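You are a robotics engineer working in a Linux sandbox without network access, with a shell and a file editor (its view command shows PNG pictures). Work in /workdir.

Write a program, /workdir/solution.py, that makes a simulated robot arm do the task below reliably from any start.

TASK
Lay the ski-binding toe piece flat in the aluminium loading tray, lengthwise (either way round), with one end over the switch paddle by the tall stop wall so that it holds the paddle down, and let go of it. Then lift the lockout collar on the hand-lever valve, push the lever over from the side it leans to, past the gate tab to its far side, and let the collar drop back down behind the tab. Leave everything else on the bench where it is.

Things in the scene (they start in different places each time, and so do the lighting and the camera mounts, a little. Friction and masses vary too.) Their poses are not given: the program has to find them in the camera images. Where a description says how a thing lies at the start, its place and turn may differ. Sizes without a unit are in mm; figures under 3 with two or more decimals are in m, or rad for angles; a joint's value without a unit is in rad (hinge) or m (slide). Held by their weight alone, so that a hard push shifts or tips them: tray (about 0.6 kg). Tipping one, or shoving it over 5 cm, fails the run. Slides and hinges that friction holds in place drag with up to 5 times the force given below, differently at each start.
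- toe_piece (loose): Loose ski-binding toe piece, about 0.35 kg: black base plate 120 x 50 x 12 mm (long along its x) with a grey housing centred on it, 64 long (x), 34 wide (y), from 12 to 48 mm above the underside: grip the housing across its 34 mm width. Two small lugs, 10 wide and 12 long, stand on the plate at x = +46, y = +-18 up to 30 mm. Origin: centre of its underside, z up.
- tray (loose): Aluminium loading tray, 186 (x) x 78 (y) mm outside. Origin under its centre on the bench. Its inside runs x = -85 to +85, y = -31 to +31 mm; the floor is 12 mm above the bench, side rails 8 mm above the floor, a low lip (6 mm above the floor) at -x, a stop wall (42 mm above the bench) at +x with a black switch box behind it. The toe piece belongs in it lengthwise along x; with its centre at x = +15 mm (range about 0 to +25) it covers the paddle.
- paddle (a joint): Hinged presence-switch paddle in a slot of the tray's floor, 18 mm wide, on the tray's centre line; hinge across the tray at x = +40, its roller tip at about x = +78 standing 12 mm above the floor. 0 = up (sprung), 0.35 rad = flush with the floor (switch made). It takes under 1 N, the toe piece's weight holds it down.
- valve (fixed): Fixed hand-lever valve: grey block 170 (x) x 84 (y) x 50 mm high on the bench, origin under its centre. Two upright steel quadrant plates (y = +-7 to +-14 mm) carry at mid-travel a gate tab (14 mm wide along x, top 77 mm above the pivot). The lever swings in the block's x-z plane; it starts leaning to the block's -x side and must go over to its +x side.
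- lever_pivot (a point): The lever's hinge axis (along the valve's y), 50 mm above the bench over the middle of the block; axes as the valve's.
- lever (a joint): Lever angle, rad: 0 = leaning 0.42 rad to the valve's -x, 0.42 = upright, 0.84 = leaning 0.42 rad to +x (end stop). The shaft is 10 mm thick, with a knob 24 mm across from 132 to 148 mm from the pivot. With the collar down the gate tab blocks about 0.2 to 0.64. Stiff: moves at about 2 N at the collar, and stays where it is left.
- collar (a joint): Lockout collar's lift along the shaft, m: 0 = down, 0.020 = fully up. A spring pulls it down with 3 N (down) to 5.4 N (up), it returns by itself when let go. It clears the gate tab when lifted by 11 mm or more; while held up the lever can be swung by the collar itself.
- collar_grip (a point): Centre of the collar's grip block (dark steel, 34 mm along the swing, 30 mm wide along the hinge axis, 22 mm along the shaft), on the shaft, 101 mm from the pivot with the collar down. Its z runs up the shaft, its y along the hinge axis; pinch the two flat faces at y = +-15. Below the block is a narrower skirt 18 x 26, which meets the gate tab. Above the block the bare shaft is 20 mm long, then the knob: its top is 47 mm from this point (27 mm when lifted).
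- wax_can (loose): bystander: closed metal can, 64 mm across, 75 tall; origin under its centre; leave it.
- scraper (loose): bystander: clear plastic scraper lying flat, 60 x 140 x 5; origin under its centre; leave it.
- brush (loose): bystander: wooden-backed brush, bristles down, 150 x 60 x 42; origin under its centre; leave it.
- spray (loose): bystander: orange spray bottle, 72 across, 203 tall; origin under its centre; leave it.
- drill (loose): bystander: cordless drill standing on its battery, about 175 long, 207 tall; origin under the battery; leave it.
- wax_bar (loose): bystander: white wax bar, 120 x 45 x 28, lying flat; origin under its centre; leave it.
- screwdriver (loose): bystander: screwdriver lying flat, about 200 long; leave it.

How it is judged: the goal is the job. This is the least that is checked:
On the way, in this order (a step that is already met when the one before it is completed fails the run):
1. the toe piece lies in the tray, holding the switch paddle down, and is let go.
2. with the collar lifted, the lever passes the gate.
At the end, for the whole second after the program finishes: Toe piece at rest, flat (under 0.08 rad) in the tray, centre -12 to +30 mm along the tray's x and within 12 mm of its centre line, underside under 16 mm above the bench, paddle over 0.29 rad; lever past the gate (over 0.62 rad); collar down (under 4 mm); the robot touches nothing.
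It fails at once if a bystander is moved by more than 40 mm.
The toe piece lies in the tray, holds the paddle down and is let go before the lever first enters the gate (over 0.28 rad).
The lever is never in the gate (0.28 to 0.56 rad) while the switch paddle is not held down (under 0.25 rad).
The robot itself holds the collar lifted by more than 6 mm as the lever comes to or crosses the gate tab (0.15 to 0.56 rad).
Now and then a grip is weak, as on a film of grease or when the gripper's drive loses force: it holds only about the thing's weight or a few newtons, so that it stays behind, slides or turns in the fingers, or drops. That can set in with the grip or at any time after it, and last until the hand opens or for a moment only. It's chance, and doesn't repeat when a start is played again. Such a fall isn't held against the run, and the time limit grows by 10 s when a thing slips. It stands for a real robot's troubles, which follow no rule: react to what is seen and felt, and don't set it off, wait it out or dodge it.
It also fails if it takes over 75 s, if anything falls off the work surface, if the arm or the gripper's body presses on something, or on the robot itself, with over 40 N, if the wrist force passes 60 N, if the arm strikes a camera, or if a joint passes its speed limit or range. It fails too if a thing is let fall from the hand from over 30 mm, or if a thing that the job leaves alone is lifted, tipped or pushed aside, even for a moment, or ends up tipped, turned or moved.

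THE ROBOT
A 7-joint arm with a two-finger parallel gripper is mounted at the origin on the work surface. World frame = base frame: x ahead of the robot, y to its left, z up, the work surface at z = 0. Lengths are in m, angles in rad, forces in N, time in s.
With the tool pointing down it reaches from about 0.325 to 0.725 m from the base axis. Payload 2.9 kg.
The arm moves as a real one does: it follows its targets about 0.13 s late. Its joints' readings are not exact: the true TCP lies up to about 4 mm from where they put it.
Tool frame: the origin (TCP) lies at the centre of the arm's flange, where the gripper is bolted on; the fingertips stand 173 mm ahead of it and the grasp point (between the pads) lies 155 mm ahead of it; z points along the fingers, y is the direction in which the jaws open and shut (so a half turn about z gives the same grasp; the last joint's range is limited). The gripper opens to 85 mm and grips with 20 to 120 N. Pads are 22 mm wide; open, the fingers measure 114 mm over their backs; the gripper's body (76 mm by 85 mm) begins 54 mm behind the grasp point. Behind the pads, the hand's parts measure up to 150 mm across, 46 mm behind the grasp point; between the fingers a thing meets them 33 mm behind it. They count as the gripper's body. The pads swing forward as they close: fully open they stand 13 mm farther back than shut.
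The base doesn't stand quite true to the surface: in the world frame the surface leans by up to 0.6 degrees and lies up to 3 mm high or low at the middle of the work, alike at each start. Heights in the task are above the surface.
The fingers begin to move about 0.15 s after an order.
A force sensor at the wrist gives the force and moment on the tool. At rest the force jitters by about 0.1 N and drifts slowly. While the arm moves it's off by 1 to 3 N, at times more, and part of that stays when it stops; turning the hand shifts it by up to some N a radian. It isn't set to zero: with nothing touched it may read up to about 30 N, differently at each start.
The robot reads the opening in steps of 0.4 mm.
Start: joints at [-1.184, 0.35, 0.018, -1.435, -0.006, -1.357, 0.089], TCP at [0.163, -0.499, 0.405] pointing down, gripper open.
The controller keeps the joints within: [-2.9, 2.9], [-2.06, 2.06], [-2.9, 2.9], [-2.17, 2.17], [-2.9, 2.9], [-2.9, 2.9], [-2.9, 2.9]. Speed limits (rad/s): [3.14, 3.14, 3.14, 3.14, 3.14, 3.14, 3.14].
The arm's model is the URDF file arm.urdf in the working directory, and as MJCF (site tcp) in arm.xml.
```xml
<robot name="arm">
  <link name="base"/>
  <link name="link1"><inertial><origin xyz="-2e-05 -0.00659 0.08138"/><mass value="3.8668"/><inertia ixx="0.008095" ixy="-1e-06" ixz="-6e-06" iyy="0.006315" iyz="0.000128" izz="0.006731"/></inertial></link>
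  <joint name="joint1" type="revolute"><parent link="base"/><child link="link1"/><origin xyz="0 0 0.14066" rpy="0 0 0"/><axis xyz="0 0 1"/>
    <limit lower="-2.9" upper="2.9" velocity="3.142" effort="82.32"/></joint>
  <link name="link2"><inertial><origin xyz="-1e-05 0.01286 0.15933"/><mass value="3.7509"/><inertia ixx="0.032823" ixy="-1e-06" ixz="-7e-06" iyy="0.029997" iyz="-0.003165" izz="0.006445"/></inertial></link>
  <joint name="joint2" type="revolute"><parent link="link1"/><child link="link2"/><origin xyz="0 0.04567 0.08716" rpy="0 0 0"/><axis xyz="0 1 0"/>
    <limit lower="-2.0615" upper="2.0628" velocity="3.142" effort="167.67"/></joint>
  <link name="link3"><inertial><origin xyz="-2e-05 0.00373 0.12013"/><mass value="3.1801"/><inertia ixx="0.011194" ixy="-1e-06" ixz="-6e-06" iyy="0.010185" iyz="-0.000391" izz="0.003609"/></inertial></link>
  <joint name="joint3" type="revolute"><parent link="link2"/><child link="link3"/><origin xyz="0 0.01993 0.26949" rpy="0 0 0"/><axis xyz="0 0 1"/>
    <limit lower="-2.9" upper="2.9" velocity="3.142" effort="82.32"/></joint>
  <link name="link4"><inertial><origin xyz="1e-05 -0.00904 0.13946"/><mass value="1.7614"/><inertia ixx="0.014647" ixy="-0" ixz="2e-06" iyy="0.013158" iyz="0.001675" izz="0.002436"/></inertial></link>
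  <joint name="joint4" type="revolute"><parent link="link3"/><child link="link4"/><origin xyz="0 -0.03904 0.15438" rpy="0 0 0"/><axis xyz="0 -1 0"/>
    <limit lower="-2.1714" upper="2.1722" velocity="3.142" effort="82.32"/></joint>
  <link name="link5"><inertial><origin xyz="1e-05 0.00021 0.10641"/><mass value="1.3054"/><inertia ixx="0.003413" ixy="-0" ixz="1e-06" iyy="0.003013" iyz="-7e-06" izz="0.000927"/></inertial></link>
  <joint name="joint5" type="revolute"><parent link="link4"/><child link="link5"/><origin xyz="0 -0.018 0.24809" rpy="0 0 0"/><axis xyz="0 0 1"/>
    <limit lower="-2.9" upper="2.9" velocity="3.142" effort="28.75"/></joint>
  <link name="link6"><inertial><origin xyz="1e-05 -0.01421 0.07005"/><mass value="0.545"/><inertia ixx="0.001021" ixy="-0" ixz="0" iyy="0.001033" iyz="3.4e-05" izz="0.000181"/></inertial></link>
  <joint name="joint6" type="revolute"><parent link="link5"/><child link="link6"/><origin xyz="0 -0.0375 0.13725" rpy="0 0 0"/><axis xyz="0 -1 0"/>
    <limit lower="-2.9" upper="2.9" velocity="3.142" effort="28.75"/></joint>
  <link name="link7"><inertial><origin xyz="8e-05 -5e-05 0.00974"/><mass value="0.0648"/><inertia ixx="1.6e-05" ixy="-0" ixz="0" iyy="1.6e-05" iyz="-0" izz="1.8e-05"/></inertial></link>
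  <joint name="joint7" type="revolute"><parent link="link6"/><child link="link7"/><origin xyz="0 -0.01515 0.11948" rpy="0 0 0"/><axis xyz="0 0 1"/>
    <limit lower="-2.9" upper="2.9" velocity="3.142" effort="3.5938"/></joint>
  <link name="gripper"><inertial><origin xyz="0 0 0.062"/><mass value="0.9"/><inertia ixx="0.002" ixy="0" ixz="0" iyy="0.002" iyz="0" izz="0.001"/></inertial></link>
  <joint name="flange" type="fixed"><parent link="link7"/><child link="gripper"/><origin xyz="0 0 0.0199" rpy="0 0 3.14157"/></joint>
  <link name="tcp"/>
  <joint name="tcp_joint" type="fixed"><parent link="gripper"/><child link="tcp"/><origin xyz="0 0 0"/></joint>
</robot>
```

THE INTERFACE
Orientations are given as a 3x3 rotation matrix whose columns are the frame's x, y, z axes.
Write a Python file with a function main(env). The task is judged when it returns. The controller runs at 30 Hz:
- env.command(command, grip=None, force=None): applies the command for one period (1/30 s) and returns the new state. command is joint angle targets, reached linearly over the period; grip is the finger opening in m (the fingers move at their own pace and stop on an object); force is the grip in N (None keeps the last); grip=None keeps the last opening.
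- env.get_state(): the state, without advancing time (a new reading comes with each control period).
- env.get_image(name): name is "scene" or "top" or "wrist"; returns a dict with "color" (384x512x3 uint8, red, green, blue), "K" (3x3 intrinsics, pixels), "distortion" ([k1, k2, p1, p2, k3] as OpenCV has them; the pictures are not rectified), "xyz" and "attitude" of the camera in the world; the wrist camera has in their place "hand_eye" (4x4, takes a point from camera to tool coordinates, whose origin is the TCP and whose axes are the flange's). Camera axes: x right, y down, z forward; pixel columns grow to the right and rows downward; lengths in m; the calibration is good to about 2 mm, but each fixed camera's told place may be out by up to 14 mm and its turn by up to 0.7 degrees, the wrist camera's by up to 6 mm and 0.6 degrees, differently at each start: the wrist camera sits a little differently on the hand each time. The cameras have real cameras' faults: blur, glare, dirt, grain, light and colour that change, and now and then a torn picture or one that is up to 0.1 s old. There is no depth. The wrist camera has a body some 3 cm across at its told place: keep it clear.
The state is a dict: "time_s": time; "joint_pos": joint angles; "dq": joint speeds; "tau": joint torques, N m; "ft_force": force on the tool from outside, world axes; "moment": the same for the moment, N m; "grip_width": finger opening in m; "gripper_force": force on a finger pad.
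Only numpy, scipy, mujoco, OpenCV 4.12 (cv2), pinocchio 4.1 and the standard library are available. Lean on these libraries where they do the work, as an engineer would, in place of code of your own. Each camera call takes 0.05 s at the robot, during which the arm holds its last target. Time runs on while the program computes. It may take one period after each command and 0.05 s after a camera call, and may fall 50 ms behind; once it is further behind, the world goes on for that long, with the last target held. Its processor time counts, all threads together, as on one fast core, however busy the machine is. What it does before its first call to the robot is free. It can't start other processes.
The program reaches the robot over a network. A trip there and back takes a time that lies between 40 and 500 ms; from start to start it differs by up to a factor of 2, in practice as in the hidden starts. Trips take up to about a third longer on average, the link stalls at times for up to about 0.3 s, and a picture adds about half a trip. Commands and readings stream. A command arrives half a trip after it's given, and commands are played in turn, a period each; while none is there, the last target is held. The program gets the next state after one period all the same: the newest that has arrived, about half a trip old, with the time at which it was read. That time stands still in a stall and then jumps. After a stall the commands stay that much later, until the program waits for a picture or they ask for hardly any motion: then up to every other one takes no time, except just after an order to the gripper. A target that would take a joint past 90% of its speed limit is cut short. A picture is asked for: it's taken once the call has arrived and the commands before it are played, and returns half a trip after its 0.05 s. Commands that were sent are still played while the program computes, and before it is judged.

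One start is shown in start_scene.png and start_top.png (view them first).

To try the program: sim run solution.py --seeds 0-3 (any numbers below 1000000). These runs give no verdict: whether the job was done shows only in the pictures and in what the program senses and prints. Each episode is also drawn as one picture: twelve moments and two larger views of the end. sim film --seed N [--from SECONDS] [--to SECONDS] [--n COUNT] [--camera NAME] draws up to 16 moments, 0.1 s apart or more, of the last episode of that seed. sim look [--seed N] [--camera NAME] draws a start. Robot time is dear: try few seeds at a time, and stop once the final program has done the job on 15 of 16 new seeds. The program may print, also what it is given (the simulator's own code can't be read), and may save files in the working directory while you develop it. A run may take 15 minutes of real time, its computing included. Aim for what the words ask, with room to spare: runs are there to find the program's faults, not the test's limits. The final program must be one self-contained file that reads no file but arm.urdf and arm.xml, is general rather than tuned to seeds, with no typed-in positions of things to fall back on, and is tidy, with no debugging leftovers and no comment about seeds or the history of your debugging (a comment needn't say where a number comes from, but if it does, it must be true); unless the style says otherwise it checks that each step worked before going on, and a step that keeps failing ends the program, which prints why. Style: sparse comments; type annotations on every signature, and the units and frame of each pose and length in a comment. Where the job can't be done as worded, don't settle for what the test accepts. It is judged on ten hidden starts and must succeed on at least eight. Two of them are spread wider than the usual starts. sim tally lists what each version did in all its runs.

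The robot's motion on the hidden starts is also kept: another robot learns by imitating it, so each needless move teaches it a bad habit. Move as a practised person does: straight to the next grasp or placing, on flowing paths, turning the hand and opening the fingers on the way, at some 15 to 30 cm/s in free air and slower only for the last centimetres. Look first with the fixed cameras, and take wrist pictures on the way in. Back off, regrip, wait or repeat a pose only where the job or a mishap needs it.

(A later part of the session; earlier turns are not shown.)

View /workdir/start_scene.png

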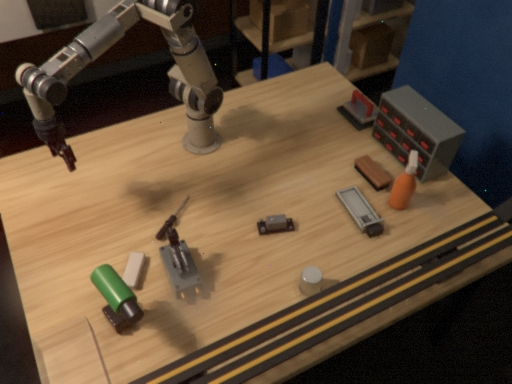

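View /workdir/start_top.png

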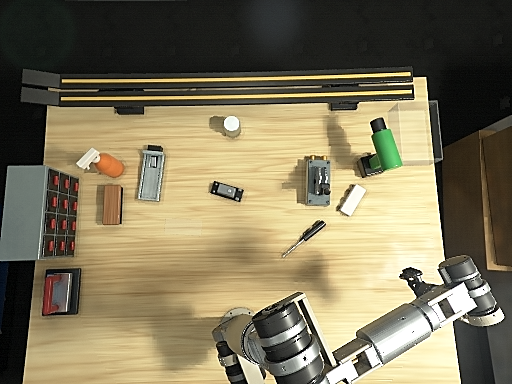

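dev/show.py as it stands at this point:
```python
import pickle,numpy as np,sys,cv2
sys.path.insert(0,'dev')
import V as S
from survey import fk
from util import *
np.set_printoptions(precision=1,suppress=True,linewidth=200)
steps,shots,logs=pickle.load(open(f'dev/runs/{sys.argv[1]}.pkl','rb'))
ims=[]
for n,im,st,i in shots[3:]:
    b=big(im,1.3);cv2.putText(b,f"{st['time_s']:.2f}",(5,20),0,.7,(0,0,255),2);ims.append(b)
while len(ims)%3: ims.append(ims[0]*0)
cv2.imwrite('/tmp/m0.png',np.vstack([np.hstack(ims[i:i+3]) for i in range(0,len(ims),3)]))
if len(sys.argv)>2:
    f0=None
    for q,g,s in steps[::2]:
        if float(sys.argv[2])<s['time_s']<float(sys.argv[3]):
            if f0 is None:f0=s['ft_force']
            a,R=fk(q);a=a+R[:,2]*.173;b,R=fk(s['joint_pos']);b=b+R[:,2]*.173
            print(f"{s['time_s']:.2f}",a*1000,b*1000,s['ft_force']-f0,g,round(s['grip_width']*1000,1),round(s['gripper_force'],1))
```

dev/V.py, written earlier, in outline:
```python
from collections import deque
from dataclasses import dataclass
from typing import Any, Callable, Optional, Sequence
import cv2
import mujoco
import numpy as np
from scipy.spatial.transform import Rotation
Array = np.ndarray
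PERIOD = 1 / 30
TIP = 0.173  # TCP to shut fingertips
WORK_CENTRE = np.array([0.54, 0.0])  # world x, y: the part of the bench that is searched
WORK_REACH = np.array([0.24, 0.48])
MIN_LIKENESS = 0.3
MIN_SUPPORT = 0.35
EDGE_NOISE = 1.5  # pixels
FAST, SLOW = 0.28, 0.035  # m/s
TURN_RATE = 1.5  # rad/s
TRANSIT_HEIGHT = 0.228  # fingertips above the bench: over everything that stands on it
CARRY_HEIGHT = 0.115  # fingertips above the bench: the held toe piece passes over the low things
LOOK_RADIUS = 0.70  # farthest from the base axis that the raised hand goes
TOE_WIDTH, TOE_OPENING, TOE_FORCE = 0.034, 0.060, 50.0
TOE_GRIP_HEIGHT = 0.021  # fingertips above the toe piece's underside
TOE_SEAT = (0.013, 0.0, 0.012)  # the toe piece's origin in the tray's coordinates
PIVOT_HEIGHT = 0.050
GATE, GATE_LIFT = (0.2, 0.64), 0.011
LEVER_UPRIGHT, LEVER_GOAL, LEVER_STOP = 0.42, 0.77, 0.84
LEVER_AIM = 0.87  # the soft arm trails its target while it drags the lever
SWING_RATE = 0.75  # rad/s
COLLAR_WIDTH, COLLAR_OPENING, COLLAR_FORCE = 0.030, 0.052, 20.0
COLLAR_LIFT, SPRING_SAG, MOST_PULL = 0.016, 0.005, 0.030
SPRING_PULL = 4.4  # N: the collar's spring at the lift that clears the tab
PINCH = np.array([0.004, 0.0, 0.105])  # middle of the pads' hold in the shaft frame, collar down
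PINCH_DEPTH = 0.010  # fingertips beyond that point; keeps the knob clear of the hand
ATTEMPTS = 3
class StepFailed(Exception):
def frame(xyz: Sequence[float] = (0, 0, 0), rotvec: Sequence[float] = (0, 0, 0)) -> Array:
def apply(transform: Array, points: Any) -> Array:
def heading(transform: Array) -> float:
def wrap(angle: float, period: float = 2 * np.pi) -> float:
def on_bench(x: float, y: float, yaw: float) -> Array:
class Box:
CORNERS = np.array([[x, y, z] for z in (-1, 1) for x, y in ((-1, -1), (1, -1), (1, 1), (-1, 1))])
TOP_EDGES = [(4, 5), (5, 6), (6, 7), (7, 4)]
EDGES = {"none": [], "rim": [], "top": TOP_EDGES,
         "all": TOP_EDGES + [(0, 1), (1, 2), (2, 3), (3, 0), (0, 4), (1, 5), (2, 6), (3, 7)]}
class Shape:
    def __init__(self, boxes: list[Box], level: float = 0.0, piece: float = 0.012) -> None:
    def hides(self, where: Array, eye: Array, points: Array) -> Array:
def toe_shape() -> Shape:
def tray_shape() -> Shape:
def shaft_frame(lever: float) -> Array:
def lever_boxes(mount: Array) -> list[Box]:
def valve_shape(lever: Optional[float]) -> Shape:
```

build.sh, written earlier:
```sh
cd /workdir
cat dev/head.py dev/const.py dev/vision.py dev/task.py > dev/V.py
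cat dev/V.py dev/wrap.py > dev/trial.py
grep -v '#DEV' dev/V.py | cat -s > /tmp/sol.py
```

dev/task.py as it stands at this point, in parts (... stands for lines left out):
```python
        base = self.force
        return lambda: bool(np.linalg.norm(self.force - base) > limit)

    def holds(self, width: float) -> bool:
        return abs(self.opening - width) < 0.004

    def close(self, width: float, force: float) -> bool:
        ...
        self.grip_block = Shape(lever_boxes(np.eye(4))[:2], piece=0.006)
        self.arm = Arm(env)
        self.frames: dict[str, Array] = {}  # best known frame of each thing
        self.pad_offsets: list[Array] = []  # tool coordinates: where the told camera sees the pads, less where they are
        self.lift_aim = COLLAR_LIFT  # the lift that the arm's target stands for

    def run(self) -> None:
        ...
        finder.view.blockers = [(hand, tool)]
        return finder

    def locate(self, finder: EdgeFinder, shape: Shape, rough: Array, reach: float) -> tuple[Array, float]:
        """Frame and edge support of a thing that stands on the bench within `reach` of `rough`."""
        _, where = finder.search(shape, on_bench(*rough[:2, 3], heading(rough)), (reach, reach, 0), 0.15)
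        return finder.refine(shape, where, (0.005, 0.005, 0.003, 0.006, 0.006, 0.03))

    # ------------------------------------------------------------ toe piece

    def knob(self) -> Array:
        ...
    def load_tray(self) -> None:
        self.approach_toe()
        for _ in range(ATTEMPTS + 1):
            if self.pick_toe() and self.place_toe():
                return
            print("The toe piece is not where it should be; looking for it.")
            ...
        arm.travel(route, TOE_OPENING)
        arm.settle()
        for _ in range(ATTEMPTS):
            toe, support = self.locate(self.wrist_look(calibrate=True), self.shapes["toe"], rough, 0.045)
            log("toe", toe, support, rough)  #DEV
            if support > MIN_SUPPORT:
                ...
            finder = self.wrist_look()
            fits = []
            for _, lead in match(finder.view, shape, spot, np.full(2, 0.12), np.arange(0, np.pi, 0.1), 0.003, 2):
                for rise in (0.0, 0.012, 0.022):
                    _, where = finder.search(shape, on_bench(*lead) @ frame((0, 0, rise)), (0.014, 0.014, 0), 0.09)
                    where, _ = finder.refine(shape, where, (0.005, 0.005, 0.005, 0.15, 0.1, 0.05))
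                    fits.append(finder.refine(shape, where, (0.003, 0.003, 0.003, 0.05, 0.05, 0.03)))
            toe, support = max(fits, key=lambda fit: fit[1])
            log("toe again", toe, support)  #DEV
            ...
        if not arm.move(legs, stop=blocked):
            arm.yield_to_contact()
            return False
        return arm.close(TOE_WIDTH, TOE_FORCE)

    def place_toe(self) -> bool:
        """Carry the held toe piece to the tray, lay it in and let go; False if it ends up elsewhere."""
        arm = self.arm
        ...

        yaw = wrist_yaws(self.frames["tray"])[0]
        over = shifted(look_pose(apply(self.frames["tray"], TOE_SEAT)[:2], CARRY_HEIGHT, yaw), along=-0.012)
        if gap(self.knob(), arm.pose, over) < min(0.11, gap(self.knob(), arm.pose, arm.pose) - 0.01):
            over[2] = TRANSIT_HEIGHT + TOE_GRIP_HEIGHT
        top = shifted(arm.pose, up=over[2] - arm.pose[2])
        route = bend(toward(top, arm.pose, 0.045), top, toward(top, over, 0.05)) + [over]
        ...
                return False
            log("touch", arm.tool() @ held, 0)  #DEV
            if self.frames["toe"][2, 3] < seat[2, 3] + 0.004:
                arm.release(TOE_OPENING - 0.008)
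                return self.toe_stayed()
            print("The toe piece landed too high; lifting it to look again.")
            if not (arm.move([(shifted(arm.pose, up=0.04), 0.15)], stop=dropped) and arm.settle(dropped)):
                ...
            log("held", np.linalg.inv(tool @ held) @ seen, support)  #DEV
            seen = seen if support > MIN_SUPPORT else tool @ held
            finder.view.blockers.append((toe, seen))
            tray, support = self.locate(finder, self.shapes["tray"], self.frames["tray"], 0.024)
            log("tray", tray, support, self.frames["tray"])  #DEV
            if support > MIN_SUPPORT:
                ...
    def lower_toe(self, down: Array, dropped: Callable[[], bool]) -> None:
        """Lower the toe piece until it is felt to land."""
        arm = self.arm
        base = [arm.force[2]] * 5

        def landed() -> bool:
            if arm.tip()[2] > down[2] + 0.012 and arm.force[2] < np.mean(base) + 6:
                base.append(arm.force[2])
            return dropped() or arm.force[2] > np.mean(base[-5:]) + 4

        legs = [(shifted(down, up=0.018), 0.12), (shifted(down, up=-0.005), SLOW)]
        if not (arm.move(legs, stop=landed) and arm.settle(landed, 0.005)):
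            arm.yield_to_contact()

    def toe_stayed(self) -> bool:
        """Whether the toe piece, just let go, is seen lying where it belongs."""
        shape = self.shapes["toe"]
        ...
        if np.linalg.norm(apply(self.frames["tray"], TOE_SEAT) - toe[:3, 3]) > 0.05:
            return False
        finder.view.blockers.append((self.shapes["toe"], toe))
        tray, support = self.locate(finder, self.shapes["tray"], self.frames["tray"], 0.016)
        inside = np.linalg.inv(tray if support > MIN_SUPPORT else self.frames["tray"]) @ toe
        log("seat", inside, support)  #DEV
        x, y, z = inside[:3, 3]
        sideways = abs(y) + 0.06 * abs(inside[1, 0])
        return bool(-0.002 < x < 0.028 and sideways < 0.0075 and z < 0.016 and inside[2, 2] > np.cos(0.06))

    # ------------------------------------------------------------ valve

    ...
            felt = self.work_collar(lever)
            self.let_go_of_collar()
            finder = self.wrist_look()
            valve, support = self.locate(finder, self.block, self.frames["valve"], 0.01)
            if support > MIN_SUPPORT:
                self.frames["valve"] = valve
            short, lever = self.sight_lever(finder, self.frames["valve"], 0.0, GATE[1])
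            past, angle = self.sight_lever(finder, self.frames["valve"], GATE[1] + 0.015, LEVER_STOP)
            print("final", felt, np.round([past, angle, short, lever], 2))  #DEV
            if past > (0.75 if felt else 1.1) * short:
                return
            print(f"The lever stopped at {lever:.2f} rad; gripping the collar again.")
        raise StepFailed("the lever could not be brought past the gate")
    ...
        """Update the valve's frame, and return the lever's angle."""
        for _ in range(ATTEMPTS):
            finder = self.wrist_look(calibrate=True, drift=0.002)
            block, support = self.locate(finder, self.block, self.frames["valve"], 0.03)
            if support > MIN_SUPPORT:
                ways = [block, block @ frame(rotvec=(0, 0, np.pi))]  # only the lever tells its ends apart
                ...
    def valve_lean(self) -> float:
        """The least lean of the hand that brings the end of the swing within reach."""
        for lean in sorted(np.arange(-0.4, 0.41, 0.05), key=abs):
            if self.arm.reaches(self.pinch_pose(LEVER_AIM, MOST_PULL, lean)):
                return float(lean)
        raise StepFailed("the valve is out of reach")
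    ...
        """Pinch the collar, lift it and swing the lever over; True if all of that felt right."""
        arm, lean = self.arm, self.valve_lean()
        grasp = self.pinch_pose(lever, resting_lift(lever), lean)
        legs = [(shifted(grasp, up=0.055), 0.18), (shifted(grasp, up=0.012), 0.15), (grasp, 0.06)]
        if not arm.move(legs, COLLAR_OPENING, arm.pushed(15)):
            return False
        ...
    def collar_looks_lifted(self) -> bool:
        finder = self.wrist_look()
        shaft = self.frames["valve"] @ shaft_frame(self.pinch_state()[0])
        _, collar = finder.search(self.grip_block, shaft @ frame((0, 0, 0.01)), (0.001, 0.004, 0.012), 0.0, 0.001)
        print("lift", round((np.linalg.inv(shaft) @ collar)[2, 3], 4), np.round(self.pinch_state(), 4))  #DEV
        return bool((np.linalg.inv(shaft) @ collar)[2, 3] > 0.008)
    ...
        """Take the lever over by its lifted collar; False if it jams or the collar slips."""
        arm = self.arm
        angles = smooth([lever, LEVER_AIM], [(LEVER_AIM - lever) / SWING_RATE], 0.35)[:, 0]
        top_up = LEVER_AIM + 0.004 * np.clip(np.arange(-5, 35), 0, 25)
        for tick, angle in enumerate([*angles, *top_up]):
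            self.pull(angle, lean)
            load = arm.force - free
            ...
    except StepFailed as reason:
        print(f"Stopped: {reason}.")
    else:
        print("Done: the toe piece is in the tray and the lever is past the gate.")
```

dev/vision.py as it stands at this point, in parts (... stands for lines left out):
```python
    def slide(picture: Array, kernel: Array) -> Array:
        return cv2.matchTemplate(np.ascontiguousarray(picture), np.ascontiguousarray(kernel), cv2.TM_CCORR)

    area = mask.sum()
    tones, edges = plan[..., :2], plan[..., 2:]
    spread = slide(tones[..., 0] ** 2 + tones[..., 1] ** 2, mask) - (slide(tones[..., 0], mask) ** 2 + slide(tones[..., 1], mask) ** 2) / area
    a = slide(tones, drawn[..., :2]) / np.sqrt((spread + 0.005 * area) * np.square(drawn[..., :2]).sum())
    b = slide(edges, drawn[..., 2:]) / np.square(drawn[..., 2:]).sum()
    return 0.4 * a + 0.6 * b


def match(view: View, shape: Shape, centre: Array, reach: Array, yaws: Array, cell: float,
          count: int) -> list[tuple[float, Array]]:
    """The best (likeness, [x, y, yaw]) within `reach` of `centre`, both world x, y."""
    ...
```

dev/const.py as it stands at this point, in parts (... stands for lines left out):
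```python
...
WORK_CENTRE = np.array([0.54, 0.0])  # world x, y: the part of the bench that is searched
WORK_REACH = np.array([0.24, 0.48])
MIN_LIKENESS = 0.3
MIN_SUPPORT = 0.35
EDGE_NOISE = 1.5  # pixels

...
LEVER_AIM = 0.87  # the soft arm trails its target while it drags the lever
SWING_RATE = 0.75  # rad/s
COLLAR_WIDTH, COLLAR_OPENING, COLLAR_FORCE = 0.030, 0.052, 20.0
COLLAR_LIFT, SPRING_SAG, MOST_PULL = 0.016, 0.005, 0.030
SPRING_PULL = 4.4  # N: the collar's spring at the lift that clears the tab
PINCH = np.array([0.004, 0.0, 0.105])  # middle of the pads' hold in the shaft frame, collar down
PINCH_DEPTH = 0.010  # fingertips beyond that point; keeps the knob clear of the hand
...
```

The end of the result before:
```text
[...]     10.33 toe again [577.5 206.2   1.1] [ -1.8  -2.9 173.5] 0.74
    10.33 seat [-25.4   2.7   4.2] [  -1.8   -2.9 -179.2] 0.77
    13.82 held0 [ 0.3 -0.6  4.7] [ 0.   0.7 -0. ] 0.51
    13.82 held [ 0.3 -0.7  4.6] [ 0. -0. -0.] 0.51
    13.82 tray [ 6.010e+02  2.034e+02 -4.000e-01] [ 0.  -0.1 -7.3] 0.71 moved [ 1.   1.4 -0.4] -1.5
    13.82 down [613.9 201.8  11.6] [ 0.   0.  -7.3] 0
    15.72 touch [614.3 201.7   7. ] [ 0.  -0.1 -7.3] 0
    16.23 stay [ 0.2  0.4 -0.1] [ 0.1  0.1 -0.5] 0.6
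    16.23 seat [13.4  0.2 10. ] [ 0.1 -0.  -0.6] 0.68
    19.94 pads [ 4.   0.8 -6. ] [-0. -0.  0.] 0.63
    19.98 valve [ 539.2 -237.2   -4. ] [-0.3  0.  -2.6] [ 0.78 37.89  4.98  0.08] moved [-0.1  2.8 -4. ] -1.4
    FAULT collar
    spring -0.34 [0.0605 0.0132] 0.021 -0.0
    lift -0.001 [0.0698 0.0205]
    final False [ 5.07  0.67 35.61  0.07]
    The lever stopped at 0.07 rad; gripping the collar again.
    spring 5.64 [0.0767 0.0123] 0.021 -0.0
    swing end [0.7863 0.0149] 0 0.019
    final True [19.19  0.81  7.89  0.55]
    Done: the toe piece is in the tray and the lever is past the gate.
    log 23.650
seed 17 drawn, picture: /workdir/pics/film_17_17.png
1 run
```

```bash
cd /workdir; python dev/show.py 4.323 5.4 8.2; cp /tmp/m0.png /tmp/m1.png; python dev/show.py 23.650 11 12.4
```

View /tmp/m0.png

```text
5.46 [499.5  23.5  20.6] [500.3  25.3  36.4] [0. 0. 0.] None 60.2 0.0
5.52 [499.5  23.5  19.6] [500.   25.   30.9] [ 0.4  0.2 -0.7] None 60.2 0.0
5.60 [499.5  23.5  19.3] [499.7  24.5  25. ] [ 0.6 -0.2 -1.2] None 60.2 0.0
5.66 [499.5  23.5  19.3] [499.6  24.2  22.4] [ 0.6  0.2 -0.7] None 60.2 0.0
5.73 [499.5  23.5  19.3] [499.6  23.7  20.6] [ 0.4  0.2 -0.4] 0.0 60.2 0.0
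5.78 [499.5  23.5  19.3] [499.7  23.6  20. ] [ 0.4  0.1 -0.2] 0.0 60.2 0.0
5.86 [499.5  23.5  19.3] [499.7  23.5  19.7] [ 0.4 -0.1 -0.3] 0.0 60.2 0.0
5.92 [499.5  23.5  19.3] [499.7  23.5  19.6] [ 0.3 -0.1 -0.3] 0.0 56.6 0.0
5.99 [499.5  23.5  19.3] [499.7  23.4  19.5] [ 0.4  0.1 -0.1] 0.0 45.5 0.0
6.07 [499.5  23.5  19.3] [499.6  23.4  19.5] [ 0.2 -0.2 -0.1] 0.0 34.5 0.6
6.12 [499.5  23.5  19.3] [500.4  23.6  19.6] [ 1.2  1.1 10.2] 0.0 33.3 55.3
6.20 [499.5  23.5  19.3] [500.4  23.6  19.7] [1.2 0.2 2.4] None 33.3 54.2
6.26 [499.5  23.5  19.7] [500.3  23.6  19.6] [0.7 0.2 3.8] None 33.3 54.2
6.33 [499.5  23.5  21.6] [500.3  23.6  19.6] [ 0.9 -0.2  0.4] None 33.7 36.9
6.39 [499.5  23.5  26.6] [500.3  23.6  19.5] [ 0.8  0.  -0.5] None 33.7 12.4
6.46 [499.5  23.5  35.8] [500.3  23.6  19.5] [0.6 0.3 0.1] None 33.7 11.1
6.53 [499.6  24.   49.1] [499.1  23.5  19.7] [ 2.8  1.1 -1.6] None 33.7 10.9
6.57 [500.   25.9  65.1] [496.6  23.3  21.3] [ 0.4  1.3 -2.2] None 33.7 10.3
6.57 [500.9  30.4  81.3] [496.6  23.3  21.3] [ 0.4  1.3 -2.2] None 33.7 10.3
6.57 [502.6  38.8  95.1] [496.6  23.3  21.3] [ 0.4  1.3 -2.2] None 33.7 10.3
6.57 [505.   51.1 105.1] [496.6  23.3  21.3] [ 0.4  1.3 -2.2] None 33.7 10.3
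6.86 [508.1  66.7 111.1] [497.8  22.5  53.4] [0.3 0.3 0. ] None 17.0 0.0
6.93 [510.5  78.8 114.9] [497.7  22.4  55.3] [ 0.7  0.  -2.1] None 4.8 0.0
7.00 [511.9  85.6 117. ] [497.2  23.6  63.7] [-1.4 -0.5 -0.8] None 0.0 0.0
7.06 [512.1  86.9 117.4] [498.9  27.4  75.4] [-0.4 -0.4  0.1] None 0.0 0.0
7.12 [512.1  86.9 117.4] [501.3  34.4  88.8] [ 0.8 -0.4  0.2] 0.06 0.0 0.0
7.19 [512.1  86.9 117.4] [504.   45.2  99.7] [ 1.2 -1.1 -0.1] 0.06 0.0 0.0
7.26 [512.1  86.9 117.4] [506.8  59.  107.1] [ 0.9 -0.1 -0. ] 0.06 0.0 0.0
7.33 [512.1  86.9 117.4] [509.1  72.5 113. ] [ 0.8 -0.3  0.2] 0.06 0.0 0.0
7.40 [512.1  86.9 117.4] [511.1  86.1 117.2] [0.  3.8 0.1] 0.06 0.0 0.0
7.46 [512.1  86.9 117.4] [512.1  86.9 118.8] [ 0.5 -0.3  0.1] 0.06 0.0 0.0
7.52 [512.1  86.9 117.4] [512.3  86.5 119.3] [ 0.6 -0.1 -0. ] 0.06 4.8 0.0
7.59 [512.1  86.9 117.4] [512.4  86.  119. ] [ 0.5 -0.  -0.2] 0.06 15.8 0.0
7.66 [512.1  86.9 117.4] [512.4  85.6 118.6] [ 0.3  0.1 -0. ] 0.06 25.7 0.0
7.72 [512.1  86.9 117.4] [512.4  85.2 118.3] [ 0.5  0.1 -0.2] 0.06 35.6 0.0
7.80 [512.1  86.9 117.4] [512.5  84.7 118. ] [0.4 0.2 0. ] 0.06 47.1 0.0
7.86 [512.1  86.9 117.4] [512.6  84.4 117.8] [ 0.8 -0.1  0. ] None 55.4 0.0
7.92 [512.1  86.9 117.8] [512.6  83.9 117.7] [0.7 0.1 0.1] None 59.8 0.0
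7.98 [512.1  86.9 119.7] [512.6  84.1 117.6] [ 0.4 -0.  -0.4] None 60.2 0.0
8.05 [512.1  86.9 124.7] [512.5  84.9 117.5] [ 0.4 -0.1  0.1] None 60.2 0.0
8.12 [512.   86.5 133.4] [512.4  85.5 117.5] [ 0.3  0.2 -0.3] None 60.2 0.0
8.18 [511.6  84.9 144.3] [512.2  85.8 117.7] [ 0.6  0.1 -0. ] None 60.2 0.0
11.03 [578.5 205.4  53. ] [578.8 204.2 101.8] [0. 0. 0.] None 60.2 0.0
11.10 [578.5 205.4  43.3] [577.3 209.6  85.3] [-0.4  1.1 -0.7] None 60.2 0.0
11.17 [578.5 205.4  35.8] [577.2 210.3  70.5] [-0.3 -0.7 -0.9] None 60.2 0.0
11.22 [578.5 205.4  30.1] [577.5 209.3  59.4] [-1.1 -0.8 -1.1] None 60.2 0.0
11.29 [578.5 205.4  26. ] [577.9 208.1  49.1] [-0.1 -0.9 -1.2] None 60.2 0.0
11.35 [578.5 205.4  23.6] [578.4 206.9  42. ] [-0.6 -1.3 -1. ] None 60.2 0.0
11.43 [578.5 205.4  22.5] [579.1 205.   34.5] [-0.3 -2.4 -0.8] None 60.2 0.0
11.49 [578.5 205.4  22.1] [578.7 205.9  29.4] [-1.  -0.5 -0.2] None 60.2 0.0
11.57 [578.5 205.4  22.1] [578.3 206.6  25.7] [-1.1 -0.7 -0.5] None 60.2 0.0
11.62 [578.5 205.4  22.1] [578.3 206.8  24.1] [-1.  -1.  -0.7] 0.0 60.2 0.0
11.69 [578.5 205.4  22.1] [578.3 206.6  23.1] [-0.7 -0.8 -0.6] 0.0 60.2 0.0
11.77 [578.5 205.4  22.1] [578.4 206.4  22.7] [-0.6 -0.7 -0.3] 0.0 60.2 0.0
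11.83 [578.5 205.4  22.1] [578.5 206.1  22.5] [-0.6 -0.8 -0.4] 0.0 57.4 0.0
11.90 [578.5 205.4  22.1] [578.6 205.8  22.4] [-0.5 -0.7 -0.5] 0.0 47.9 0.0
11.97 [578.5 205.4  22.1] [579.  205.2  22.7] [-2.1  1.2  5.1] 0.0 38.0 6.3
12.03 [578.5 205.4  22.1] [579.9 205.5  23.2] [ 0.  -0.1 16.7] 0.0 33.7 58.1
12.10 [578.5 205.4  22.1] [579.9 205.5  23.3] [ 0.3 -0.2 11.6] 0.0 33.7 57.3
12.17 [578.5 205.4  22.2] [579.9 205.5  23.2] [ 0.2 -0.1 11.6] None 33.7 57.3
12.22 [578.5 205.4  23.2] [579.9 205.5  23.2] [ 0.2 -0.3 11.5] None 33.7 57.3
12.30 [578.5 205.4  26.5] [579.9 205.5  23.2] [ 0.2 -0.2 11.7] None 33.7 57.3
12.37 [578.5 205.4  33.3] [579.9 205.5  23.2] [ 0.2 -0.2 11.6] None 33.7 57.3
```

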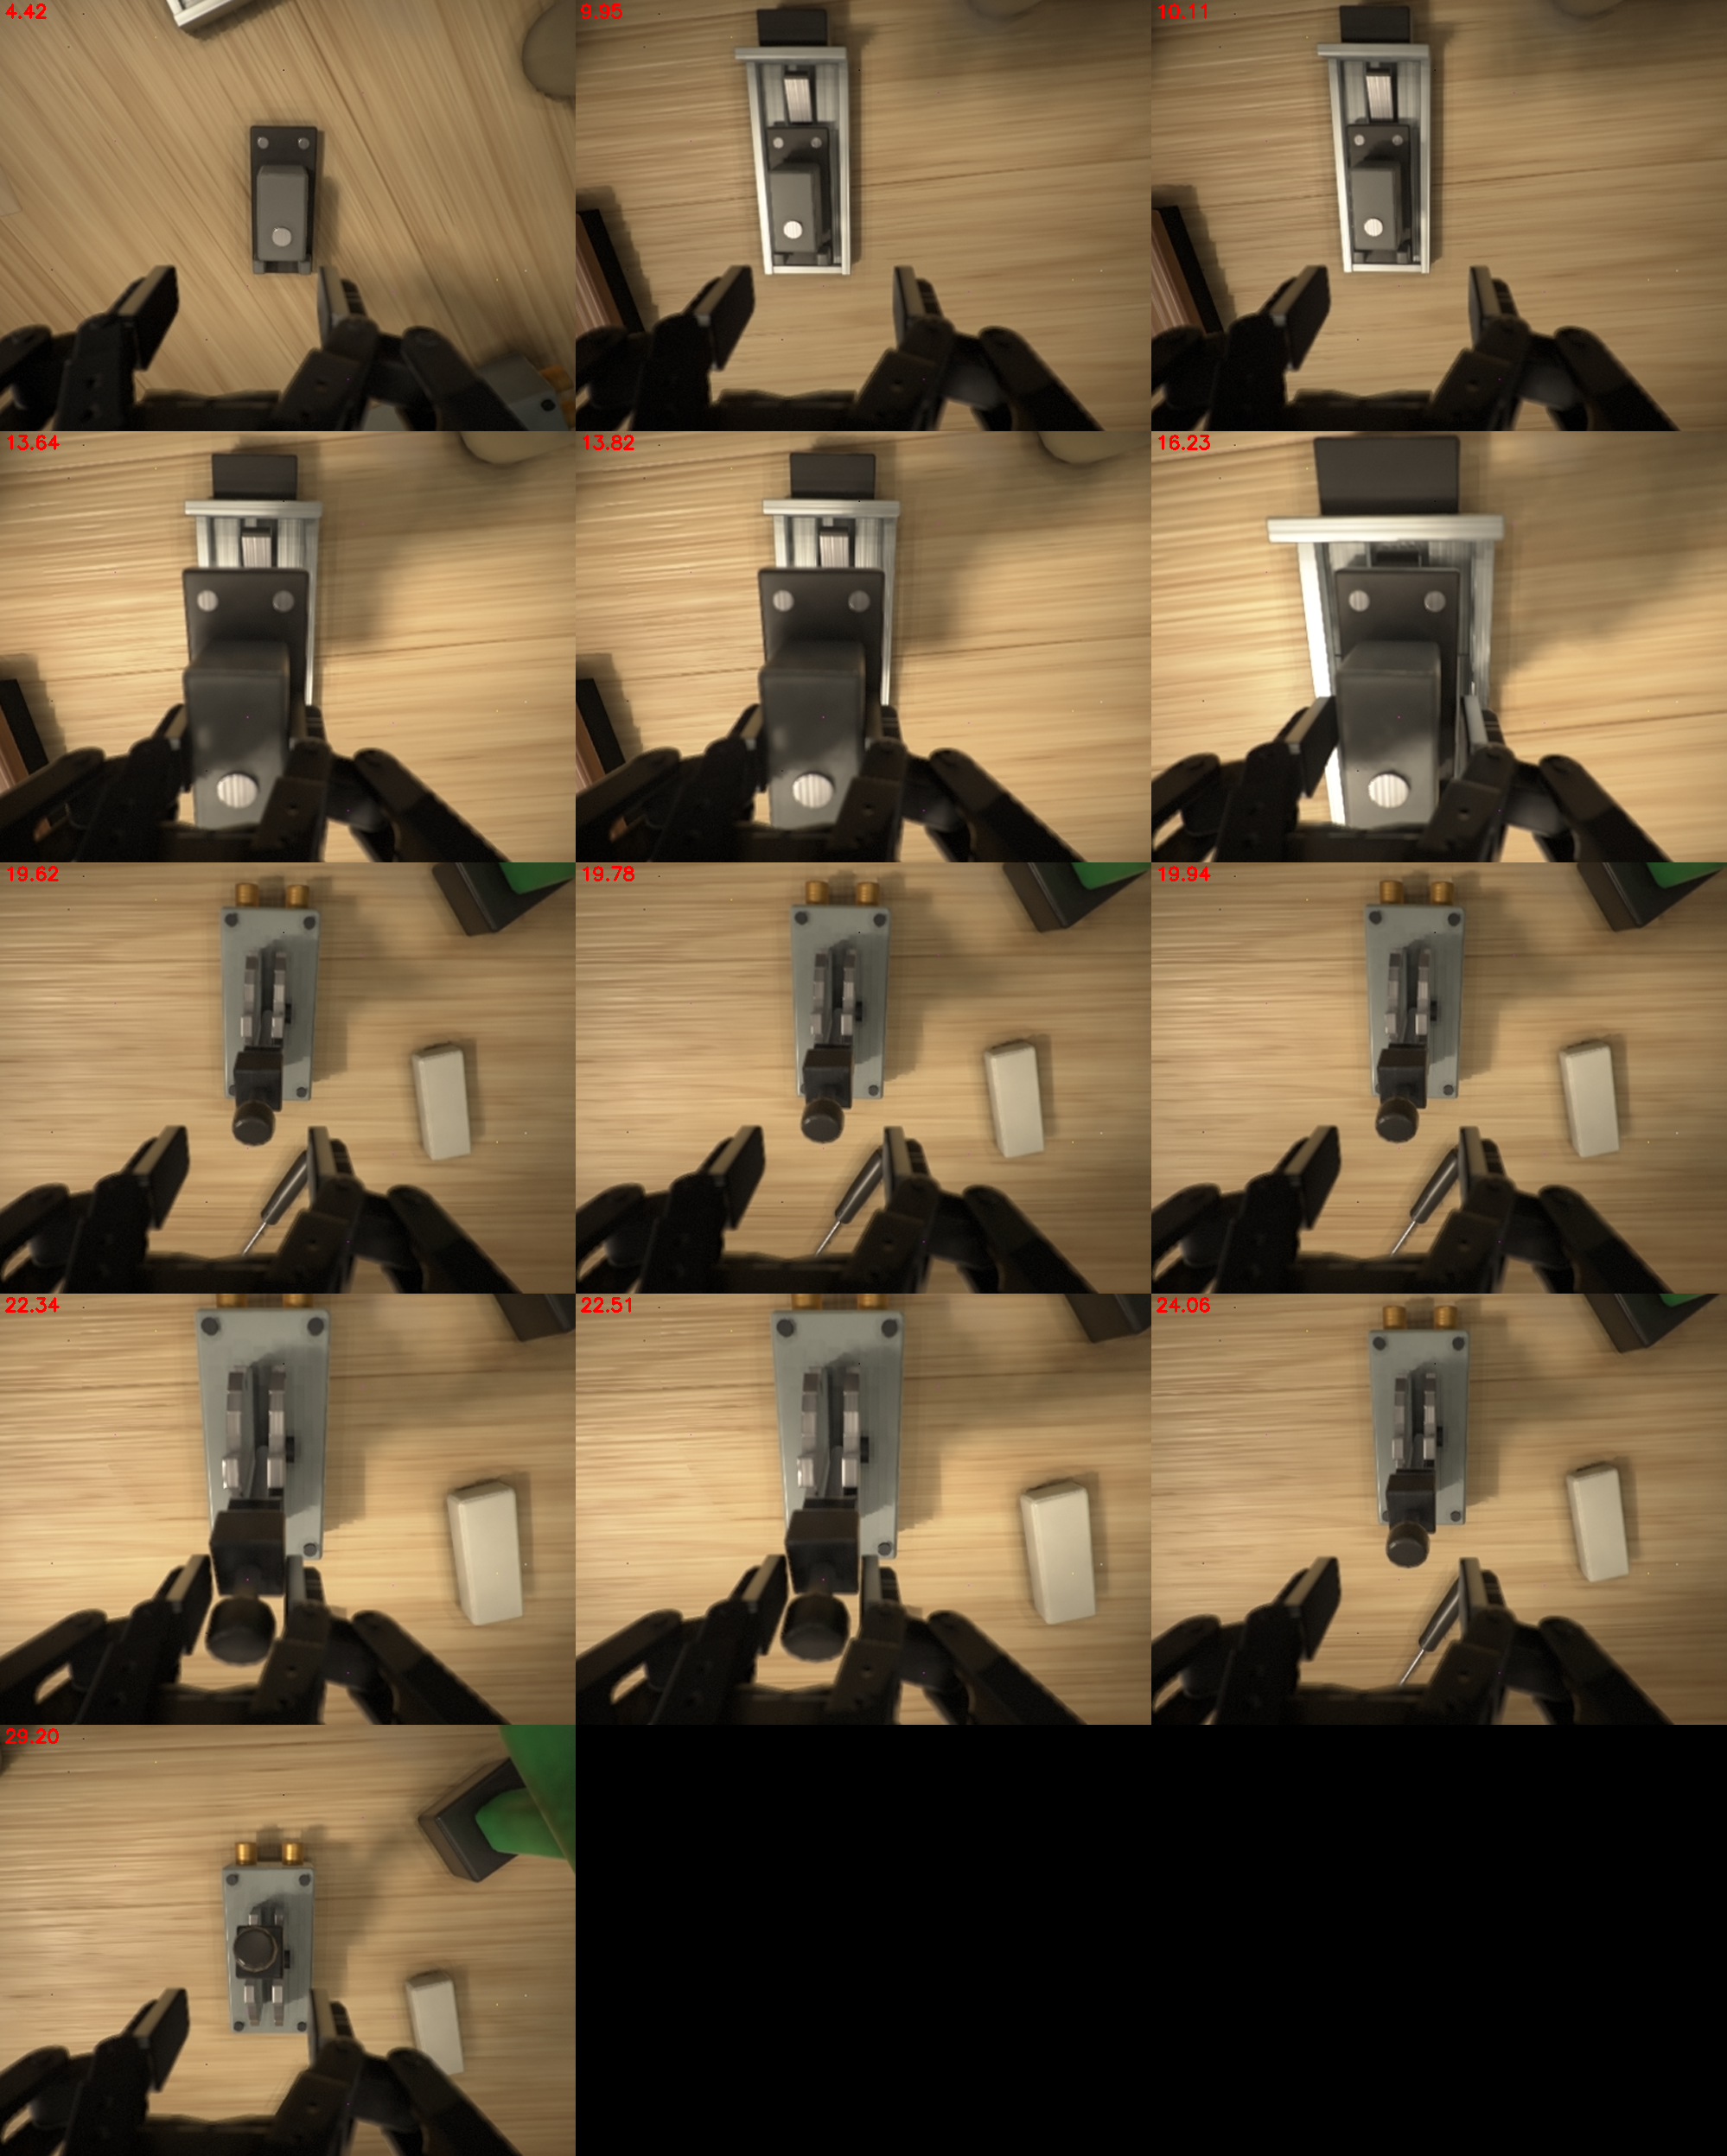

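```bash
cd /workdir; python - <<'E'
s=open('dev/task.py').read()
def rep(a,b):
    global s
    assert a in s,a
    s=s.replace(a,b)
a=s.index('    def locate(');b=s.index('    # ------------------------------------------------------------ toe piece')
s=s[:a]+s[b:]
s=s.replace("self.locate(finder, ","finder.locate(").replace('self.locate(self.wrist_look(calibrate=True), self.shapes["toe"], rough, 0.045)','self.wrist_look(calibrate=True).locate(self.shapes["toe"], rough, (0.04, 0.08))')
rep('self.frames["tray"], 0.024)','self.frames["tray"], (0.024, 0.06))');rep('self.frames["tray"], 0.016)','self.frames["tray"], (0.016,))')
rep('self.frames["valve"], 0.03)','self.frames["valve"], (0.03, 0.07))');rep('self.frames["valve"], 0.01)','self.frames["valve"], (0.01,))')
rep('''                for rise in (0.0, 0.012, 0.022):
''','''                x, y, _ = np.abs(apply(np.linalg.inv(self.frames["tray"]), (*lead[:2], 0)))
                for rise in (0.012, 0.022) if x < 0.09 and y < 0.04 else (0.0, 0.012):
''')
rep("(0.005, 0.005, 0.005, 0.15, 0.1, 0.05)","(0.005, 0.005, 0.002, 0.15, 0.1, 0.05)");rep("(0.003, 0.003, 0.003, 0.05, 0.05, 0.03)","(0.003, 0.003, 0.002, 0.05, 0.05, 0.03)")
rep('''        if gap(self.knob(), arm.pose, over) < min(0.11, gap(self.knob(), arm.pose, arm.pose) - 0.01):
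''','''        tall = self.knob(), apply(self.frames["valve"], (0.04, 0, 0))
        if any(gap(point, arm.pose, over) < min(0.11, gap(point, arm.pose, arm.pose) - 0.01) for point in tall):
''')
rep("shifted(grasp, up=0.055), 0.18)","shifted(grasp, up=0.065), 0.18)")
rep("self.pinch_pose(LEVER_AIM, MOST_PULL, lean)):","shifted(self.pinch_pose(LEVER_AIM, COLLAR_LIFT, lean), up=0.04)):")
rep('''        self.pad_offsets: list[Array] = []  # tool coordinates: where the told camera sees the pads, less where they are
''','''        self.pad_offsets: list[Array] = []  # seen less true place of the pads, tool coordinates
''')
rep('''    def holds(self, width: float) -> bool:
''','''    def holds(self, width: float) -> bool:
''')
rep('''        base = [arm.force[2]] * 5

        def landed() -> bool:
            if arm.tip()[2] > down[2] + 0.012 and arm.force[2] < np.mean(base) + 6:
                base.append(arm.force[2])
            return dropped() or arm.force[2] > np.mean(base[-5:]) + 4
''','''        hanging = deque([arm.force[2]], maxlen=6)  # upward wrist force while still above the rails

        def landed() -> bool:
            push = arm.force[2] - np.mean(hanging)
            if arm.tip()[2] > down[2] + 0.014:
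                hanging.append(arm.force[2])
                return dropped() or push > 8
            return dropped() or push > 4
''')
# split placing into carrying and laying
a=s.index('    def place_toe');b=s.index('    def toe_stayed')
s=s[:a]+'''    def toe_dropped(self) -> bool:
        """Whether the fingers have lost the toe piece; keeps track of where they last held it."""
        if self.arm.holds(TOE_WIDTH):
            self.frames["toe"] = self.arm.tool() @ self.held
        return not self.arm.holds(TOE_WIDTH)

    def carry_toe(self) -> bool:
        arm, tray = self.arm, self.frames["tray"]
        over = shifted(look_pose(apply(tray, TOE_SEAT)[:2], CARRY_HEIGHT, wrist_yaws(tray)[0]), along=-0.012)
        tall = self.knob(), apply(self.frames["valve"], (0.04, 0, 0))
        if any(gap(point, arm.pose, over) < min(0.11, gap(point, arm.pose, arm.pose) - 0.01) for point in tall):
            over[2] = TRANSIT_HEIGHT + TOE_GRIP_HEIGHT
        top = shifted(arm.pose, up=over[2] - arm.pose[2])
        route = bend(toward(top, arm.pose, 0.045), top, toward(top, over, 0.05)) + [over]
        if not arm.travel(route, stop=self.toe_dropped):
            arm.brake()
            return False
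        return arm.settle(self.toe_dropped)

    def lay_toe(self) -> bool:
        """Lay the held toe piece in the tray below and let go; False if it ends up elsewhere."""
        arm = self.arm
        for _ in range(ATTEMPTS):
            if not self.sight_tray():
                return False
            tray = self.frames["tray"]
            flip = 0.0 if abs(wrap(heading(tray) - arm.pose[3])) < np.pi / 2 else np.pi
            seat = frame(apply(tray, TOE_SEAT), (0, 0, heading(tray) + flip))
            self.lower_toe(hand_pose(seat @ np.linalg.inv(self.held), arm.pose[3]))
            if self.toe_dropped():
                return False
            log("down", seat, 0); log("touch", self.frames["toe"], 0)  #DEV
            if self.frames["toe"][2, 3] < seat[2, 3] + 0.004:
                arm.release(TOE_OPENING - 0.008)
                return self.toe_stayed()
            print("The toe piece landed too high; lifting it to look again.")
            arm.move([(shifted(arm.pose, up=0.05), 0.15)])
            arm.settle()
        raise StepFailed("the toe piece does not go down into the tray")

    def sight_tray(self) -> bool:
        """Update the tray's frame and how the toe piece sits in the hand; False if that has fallen."""
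        shape = self.shapes["toe"]
        for _ in range(ATTEMPTS):
            finder = self.wrist_look(drift=0.002)
            if self.toe_dropped():
                return False
            expected = self.frames["toe"]
            guesses = [finder.search(shape, expected @ frame(rotvec=(0, pitch, 0)), (0.012, 0, 0.014), 0.0)
                       for pitch in np.linspace(-0.3, 0.3, 7)]
            _, toe = max(guesses, key=lambda guess: guess[0])
            toe, support = finder.refine(shape, toe, (0.004, 0.001, 0.003, 0.003, 0.04, 0.003))
            if abs(toe[:3, 0] @ expected[:3, 2]) < 0.07:  # it has not turned in the fingers
                toe[:3, :3] = expected[:3, :3]
                toe, support = finder.refine(shape, toe, (0.004, 0.001, 0.003, 0.003, 1e-4, 0.003))
            log("held", np.linalg.inv(expected) @ toe, support)  #DEV
            toe = toe if support > MIN_SUPPORT else expected
            finder.view.blockers.append((shape, toe))
            tray, support = finder.locate(self.shapes["tray"], self.frames["tray"], (0.024, 0.06))
            log("tray", tray, support, self.frames["tray"])  #DEV
            if support > MIN_SUPPORT:
                self.frames["tray"], self.held = tray, np.linalg.inv(self.arm.tool()) @ toe
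                return True
        raise StepFailed("the wrist camera cannot make out the tray")

    def lower_toe(self, down: Array) -> None:
        """Lower the toe piece toward the hand pose `down` until it is felt to land."""
        arm = self.arm
        hanging = deque([arm.force[2]], maxlen=6)  # upward wrist force while still above the rails

        def landed() -> bool:
            push, above_rails = arm.force[2] - np.mean(hanging), arm.tip()[2] > down[2] + 0.014
            if above_rails:
                hanging.append(arm.force[2])
            return self.toe_dropped() or push > (7 if above_rails else 4)

        legs = [(shifted(down, up=0.018), 0.12), (shifted(down, up=-0.005), SLOW)]
        if not (arm.move(legs, stop=landed) and arm.settle(landed, 0.005)):
            arm.yield_to_contact()

'''+s[b:]
rep("self.pick_toe() and self.place_toe()","self.pick_toe() and self.carry_toe() and self.lay_toe()")
rep('''        return arm.close(TOE_WIDTH, TOE_FORCE)
''','''        self.held = frame((0, 0, TIP + TOE_GRIP_HEIGHT), (np.pi, 0, 0))
        return arm.close(TOE_WIDTH, TOE_FORCE)
''')
rep('''        self.lift_aim = COLLAR_LIFT  #''','''        self.held = np.eye(4)  # the gripped toe piece's frame in tool coordinates
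        self.lift_aim = COLLAR_LIFT  #''')
rep('''            past, angle = self.sight_lever(finder, self.frames["valve"], GATE[1] + 0.015, LEVER_STOP)
            print("final", felt, np.round([past, angle, short, lever], 2))  #DEV
            if past > (0.75 if felt else 1.1) * short:
''','''            past, angle = self.sight_lever(finder, self.frames["valve"], GATE[1] + 0.015, LEVER_STOP)
            if past > (0.75 if felt else 1.1) * short:
                print(f"The lever is past the gate, at {angle:.2f} rad.")
''')
rep('''                arm.release(TOE_OPENING - 0.008)
''','''                arm.release(TOE_OPENING - 0.008)
''')
rep('''        return bool(-0.002 < x < 0.028 and sideways < 0.0075 and z < 0.016 and inside[2, 2] > np.cos(0.06))
''','''        seated = bool(-0.002 < x < 0.028 and sideways < 0.0075 and z < 0.017 and inside[2, 2] > np.cos(0.06))
        if seated:
            print(f"The toe piece lies in the tray at x = {1000 * x:.0f} mm, y = {1000 * y:.0f} mm.")
        return seated
''')
rep('print("Done: the toe piece is in the tray and the lever is past the gate.")','print("Done.")')
rep('''        _, collar = finder.search(self.grip_block''','''        _, collar = finder.search(self.grip_block''')
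rep('''        top_up = LEVER_AIM + 0.004 * np.clip(np.arange(-5, 35), 0, 25)
''','''        top_up = LEVER_AIM + 0.004 * np.clip(np.arange(-5, 35), 0, 25)  # for a stiff lever
''')
open('dev/task.py','w').write(s)

s=open('dev/vision.py').read()
s+='''
    def locate(self, shape: Shape, rough: Array, reaches: Sequence[float]) -> tuple[Array, float]:
        """Frame and edge support of a thing on the bench near `rough`; widens the search while in doubt."""
        fits = []
        for reach in reaches:
            _, where = self.search(shape, on_bench(*rough[:2, 3], heading(rough)), (reach, reach, 0), 0.15)
            fits.append(self.refine(shape, where, (0.005, 0.005, 0.003, 0.006, 0.006, 0.03)))
            if fits[-1][1] > SURE_SUPPORT:
                break
        return max(fits, key=lambda fit: fit[1])
'''
a=s.index('    area = mask.sum()');b=s.index('def match(')
s=s[:a]+'''    area = mask.sum()
    light, grey = plan[..., 0], plan[..., 1]
    spread = slide(light ** 2 + grey ** 2, mask) - (slide(light, mask) ** 2 + slide(grey, mask) ** 2) / area
    tones = slide(plan[..., :2], drawn[..., :2]) / np.sqrt((spread + 0.005 * area) * np.square(drawn[..., :2]).sum())
    edges = slide(plan[..., 2:], drawn[..., 2:]) / np.square(drawn[..., 2:]).sum()
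    return 0.4 * tones + 0.6 * edges


'''+s[b:]
open('dev/vision.py','w').write(s)
s=open('dev/const.py').read()
rep("MIN_SUPPORT = 0.35","MIN_SUPPORT, SURE_SUPPORT = 0.35, 0.6  # share of a shape's edges that a picture bears out")
rep("COLLAR_LIFT, SPRING_SAG, MOST_PULL = 0.016, 0.005, 0.030\n","COLLAR_LIFT = 0.017  # along the shaft\nSPRING_SAG, MOST_PULL = 0.004, 0.030  # the arm gives way to the spring; limit of the lift target\n")
open('dev/const.py','w').write(s)
E
sh dev/build.sh
cat > dev/kin.py <<'E'
# kinematic dry run on random wide layouts: ideal arm, vision replaced by the truth
import sys,numpy as np,io,contextlib
sys.path.insert(0,'dev')
import V as S
S.log=lambda *a:None
class Env:
    def __init__(s): s.q=np.array([-1.184,.35,.018,-1.435,-.006,-1.357,.089]);s.w=.085;s.n=0;s.v=0;s.log=[]
    def get_state(s): return dict(joint_pos=s.q,dq=np.zeros(7),ft_force=np.zeros(3),grip_width=s.w,gripper_force=30)
    def command(s,q,grip=None,force=None):
        s.v=max(s.v,np.abs(q-s.q).max()*30);s.q=q;s.n+=1;s.log.append(q)
        if grip is not None: s.w=grip or (.034 if force>30 else .03)
        return s.get_state()
class Fd:
    def locate(s,shape,r,_): return r,1
rng=np.random.default_rng(0);bad=0;V=[];T=[];Q=[];leans=[]
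for t in range(300):
    sd=rng.choice([-1,1])
    def pos(lo,hi,rmax):
        while True:
            p=np.array([rng.uniform(.37,.72),rng.uniform(lo,hi)])
            if .41<np.hypot(*p)<rmax: return p
    F=dict(toe=S.on_bench(*pos(-.18,.18,.73),rng.uniform(0,6.3)),tray=S.on_bench(*pos(.1,.42,.73)*(1,sd),rng.uniform(-1.2,1.2)),valve=S.on_bench(*pos(.1,.42,.75)*(1,-sd),rng.uniform(-1.2,1.2)))
    e=Env();J=S.Job(e);J.frames={k:v.copy() for k,v in F.items()};J.wrist_look=lambda **k:Fd();J.sight_tray=lambda:True;J.toe_stayed=lambda:True;J.collar_looks_lifted=lambda:True
    lv=rng.uniform(0,.15);J.sight_valve=lambda:lv;J.sight_lever=lambda f,v,lo,hi:(hi,hi)
    try:
        with contextlib.redirect_stdout(io.StringIO()): J.load_tray();J.throw_lever()
        V.append(e.v);T.append(e.n/30);Q.append(np.abs(e.log).max(0));leans.append(J.valve_lean())
    except S.StepFailed as x: bad+=1;print(t,e.n,x,{k:(np.round(np.hypot(*v[:2,3]),2),np.round(S.heading(v)-np.arctan2(v[1,3],v[0,3]),2)) for k,v in F.items()})
print(bad,max(V),max(T),np.max(Q,0).round(2),np.unique(np.round(leans,2),return_counts=True))
E
python dev/kin.py
```

```text
0 1.994713254764271 18.233333333333334 [1.18 1.04 0.02 2.05 0.22 1.68 2.56] (array([-0.  ,  0.05,  0.1 ,  0.15,  0.2 ,  0.25]), array([258,   9,  14,   7,   7,   5]))
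```

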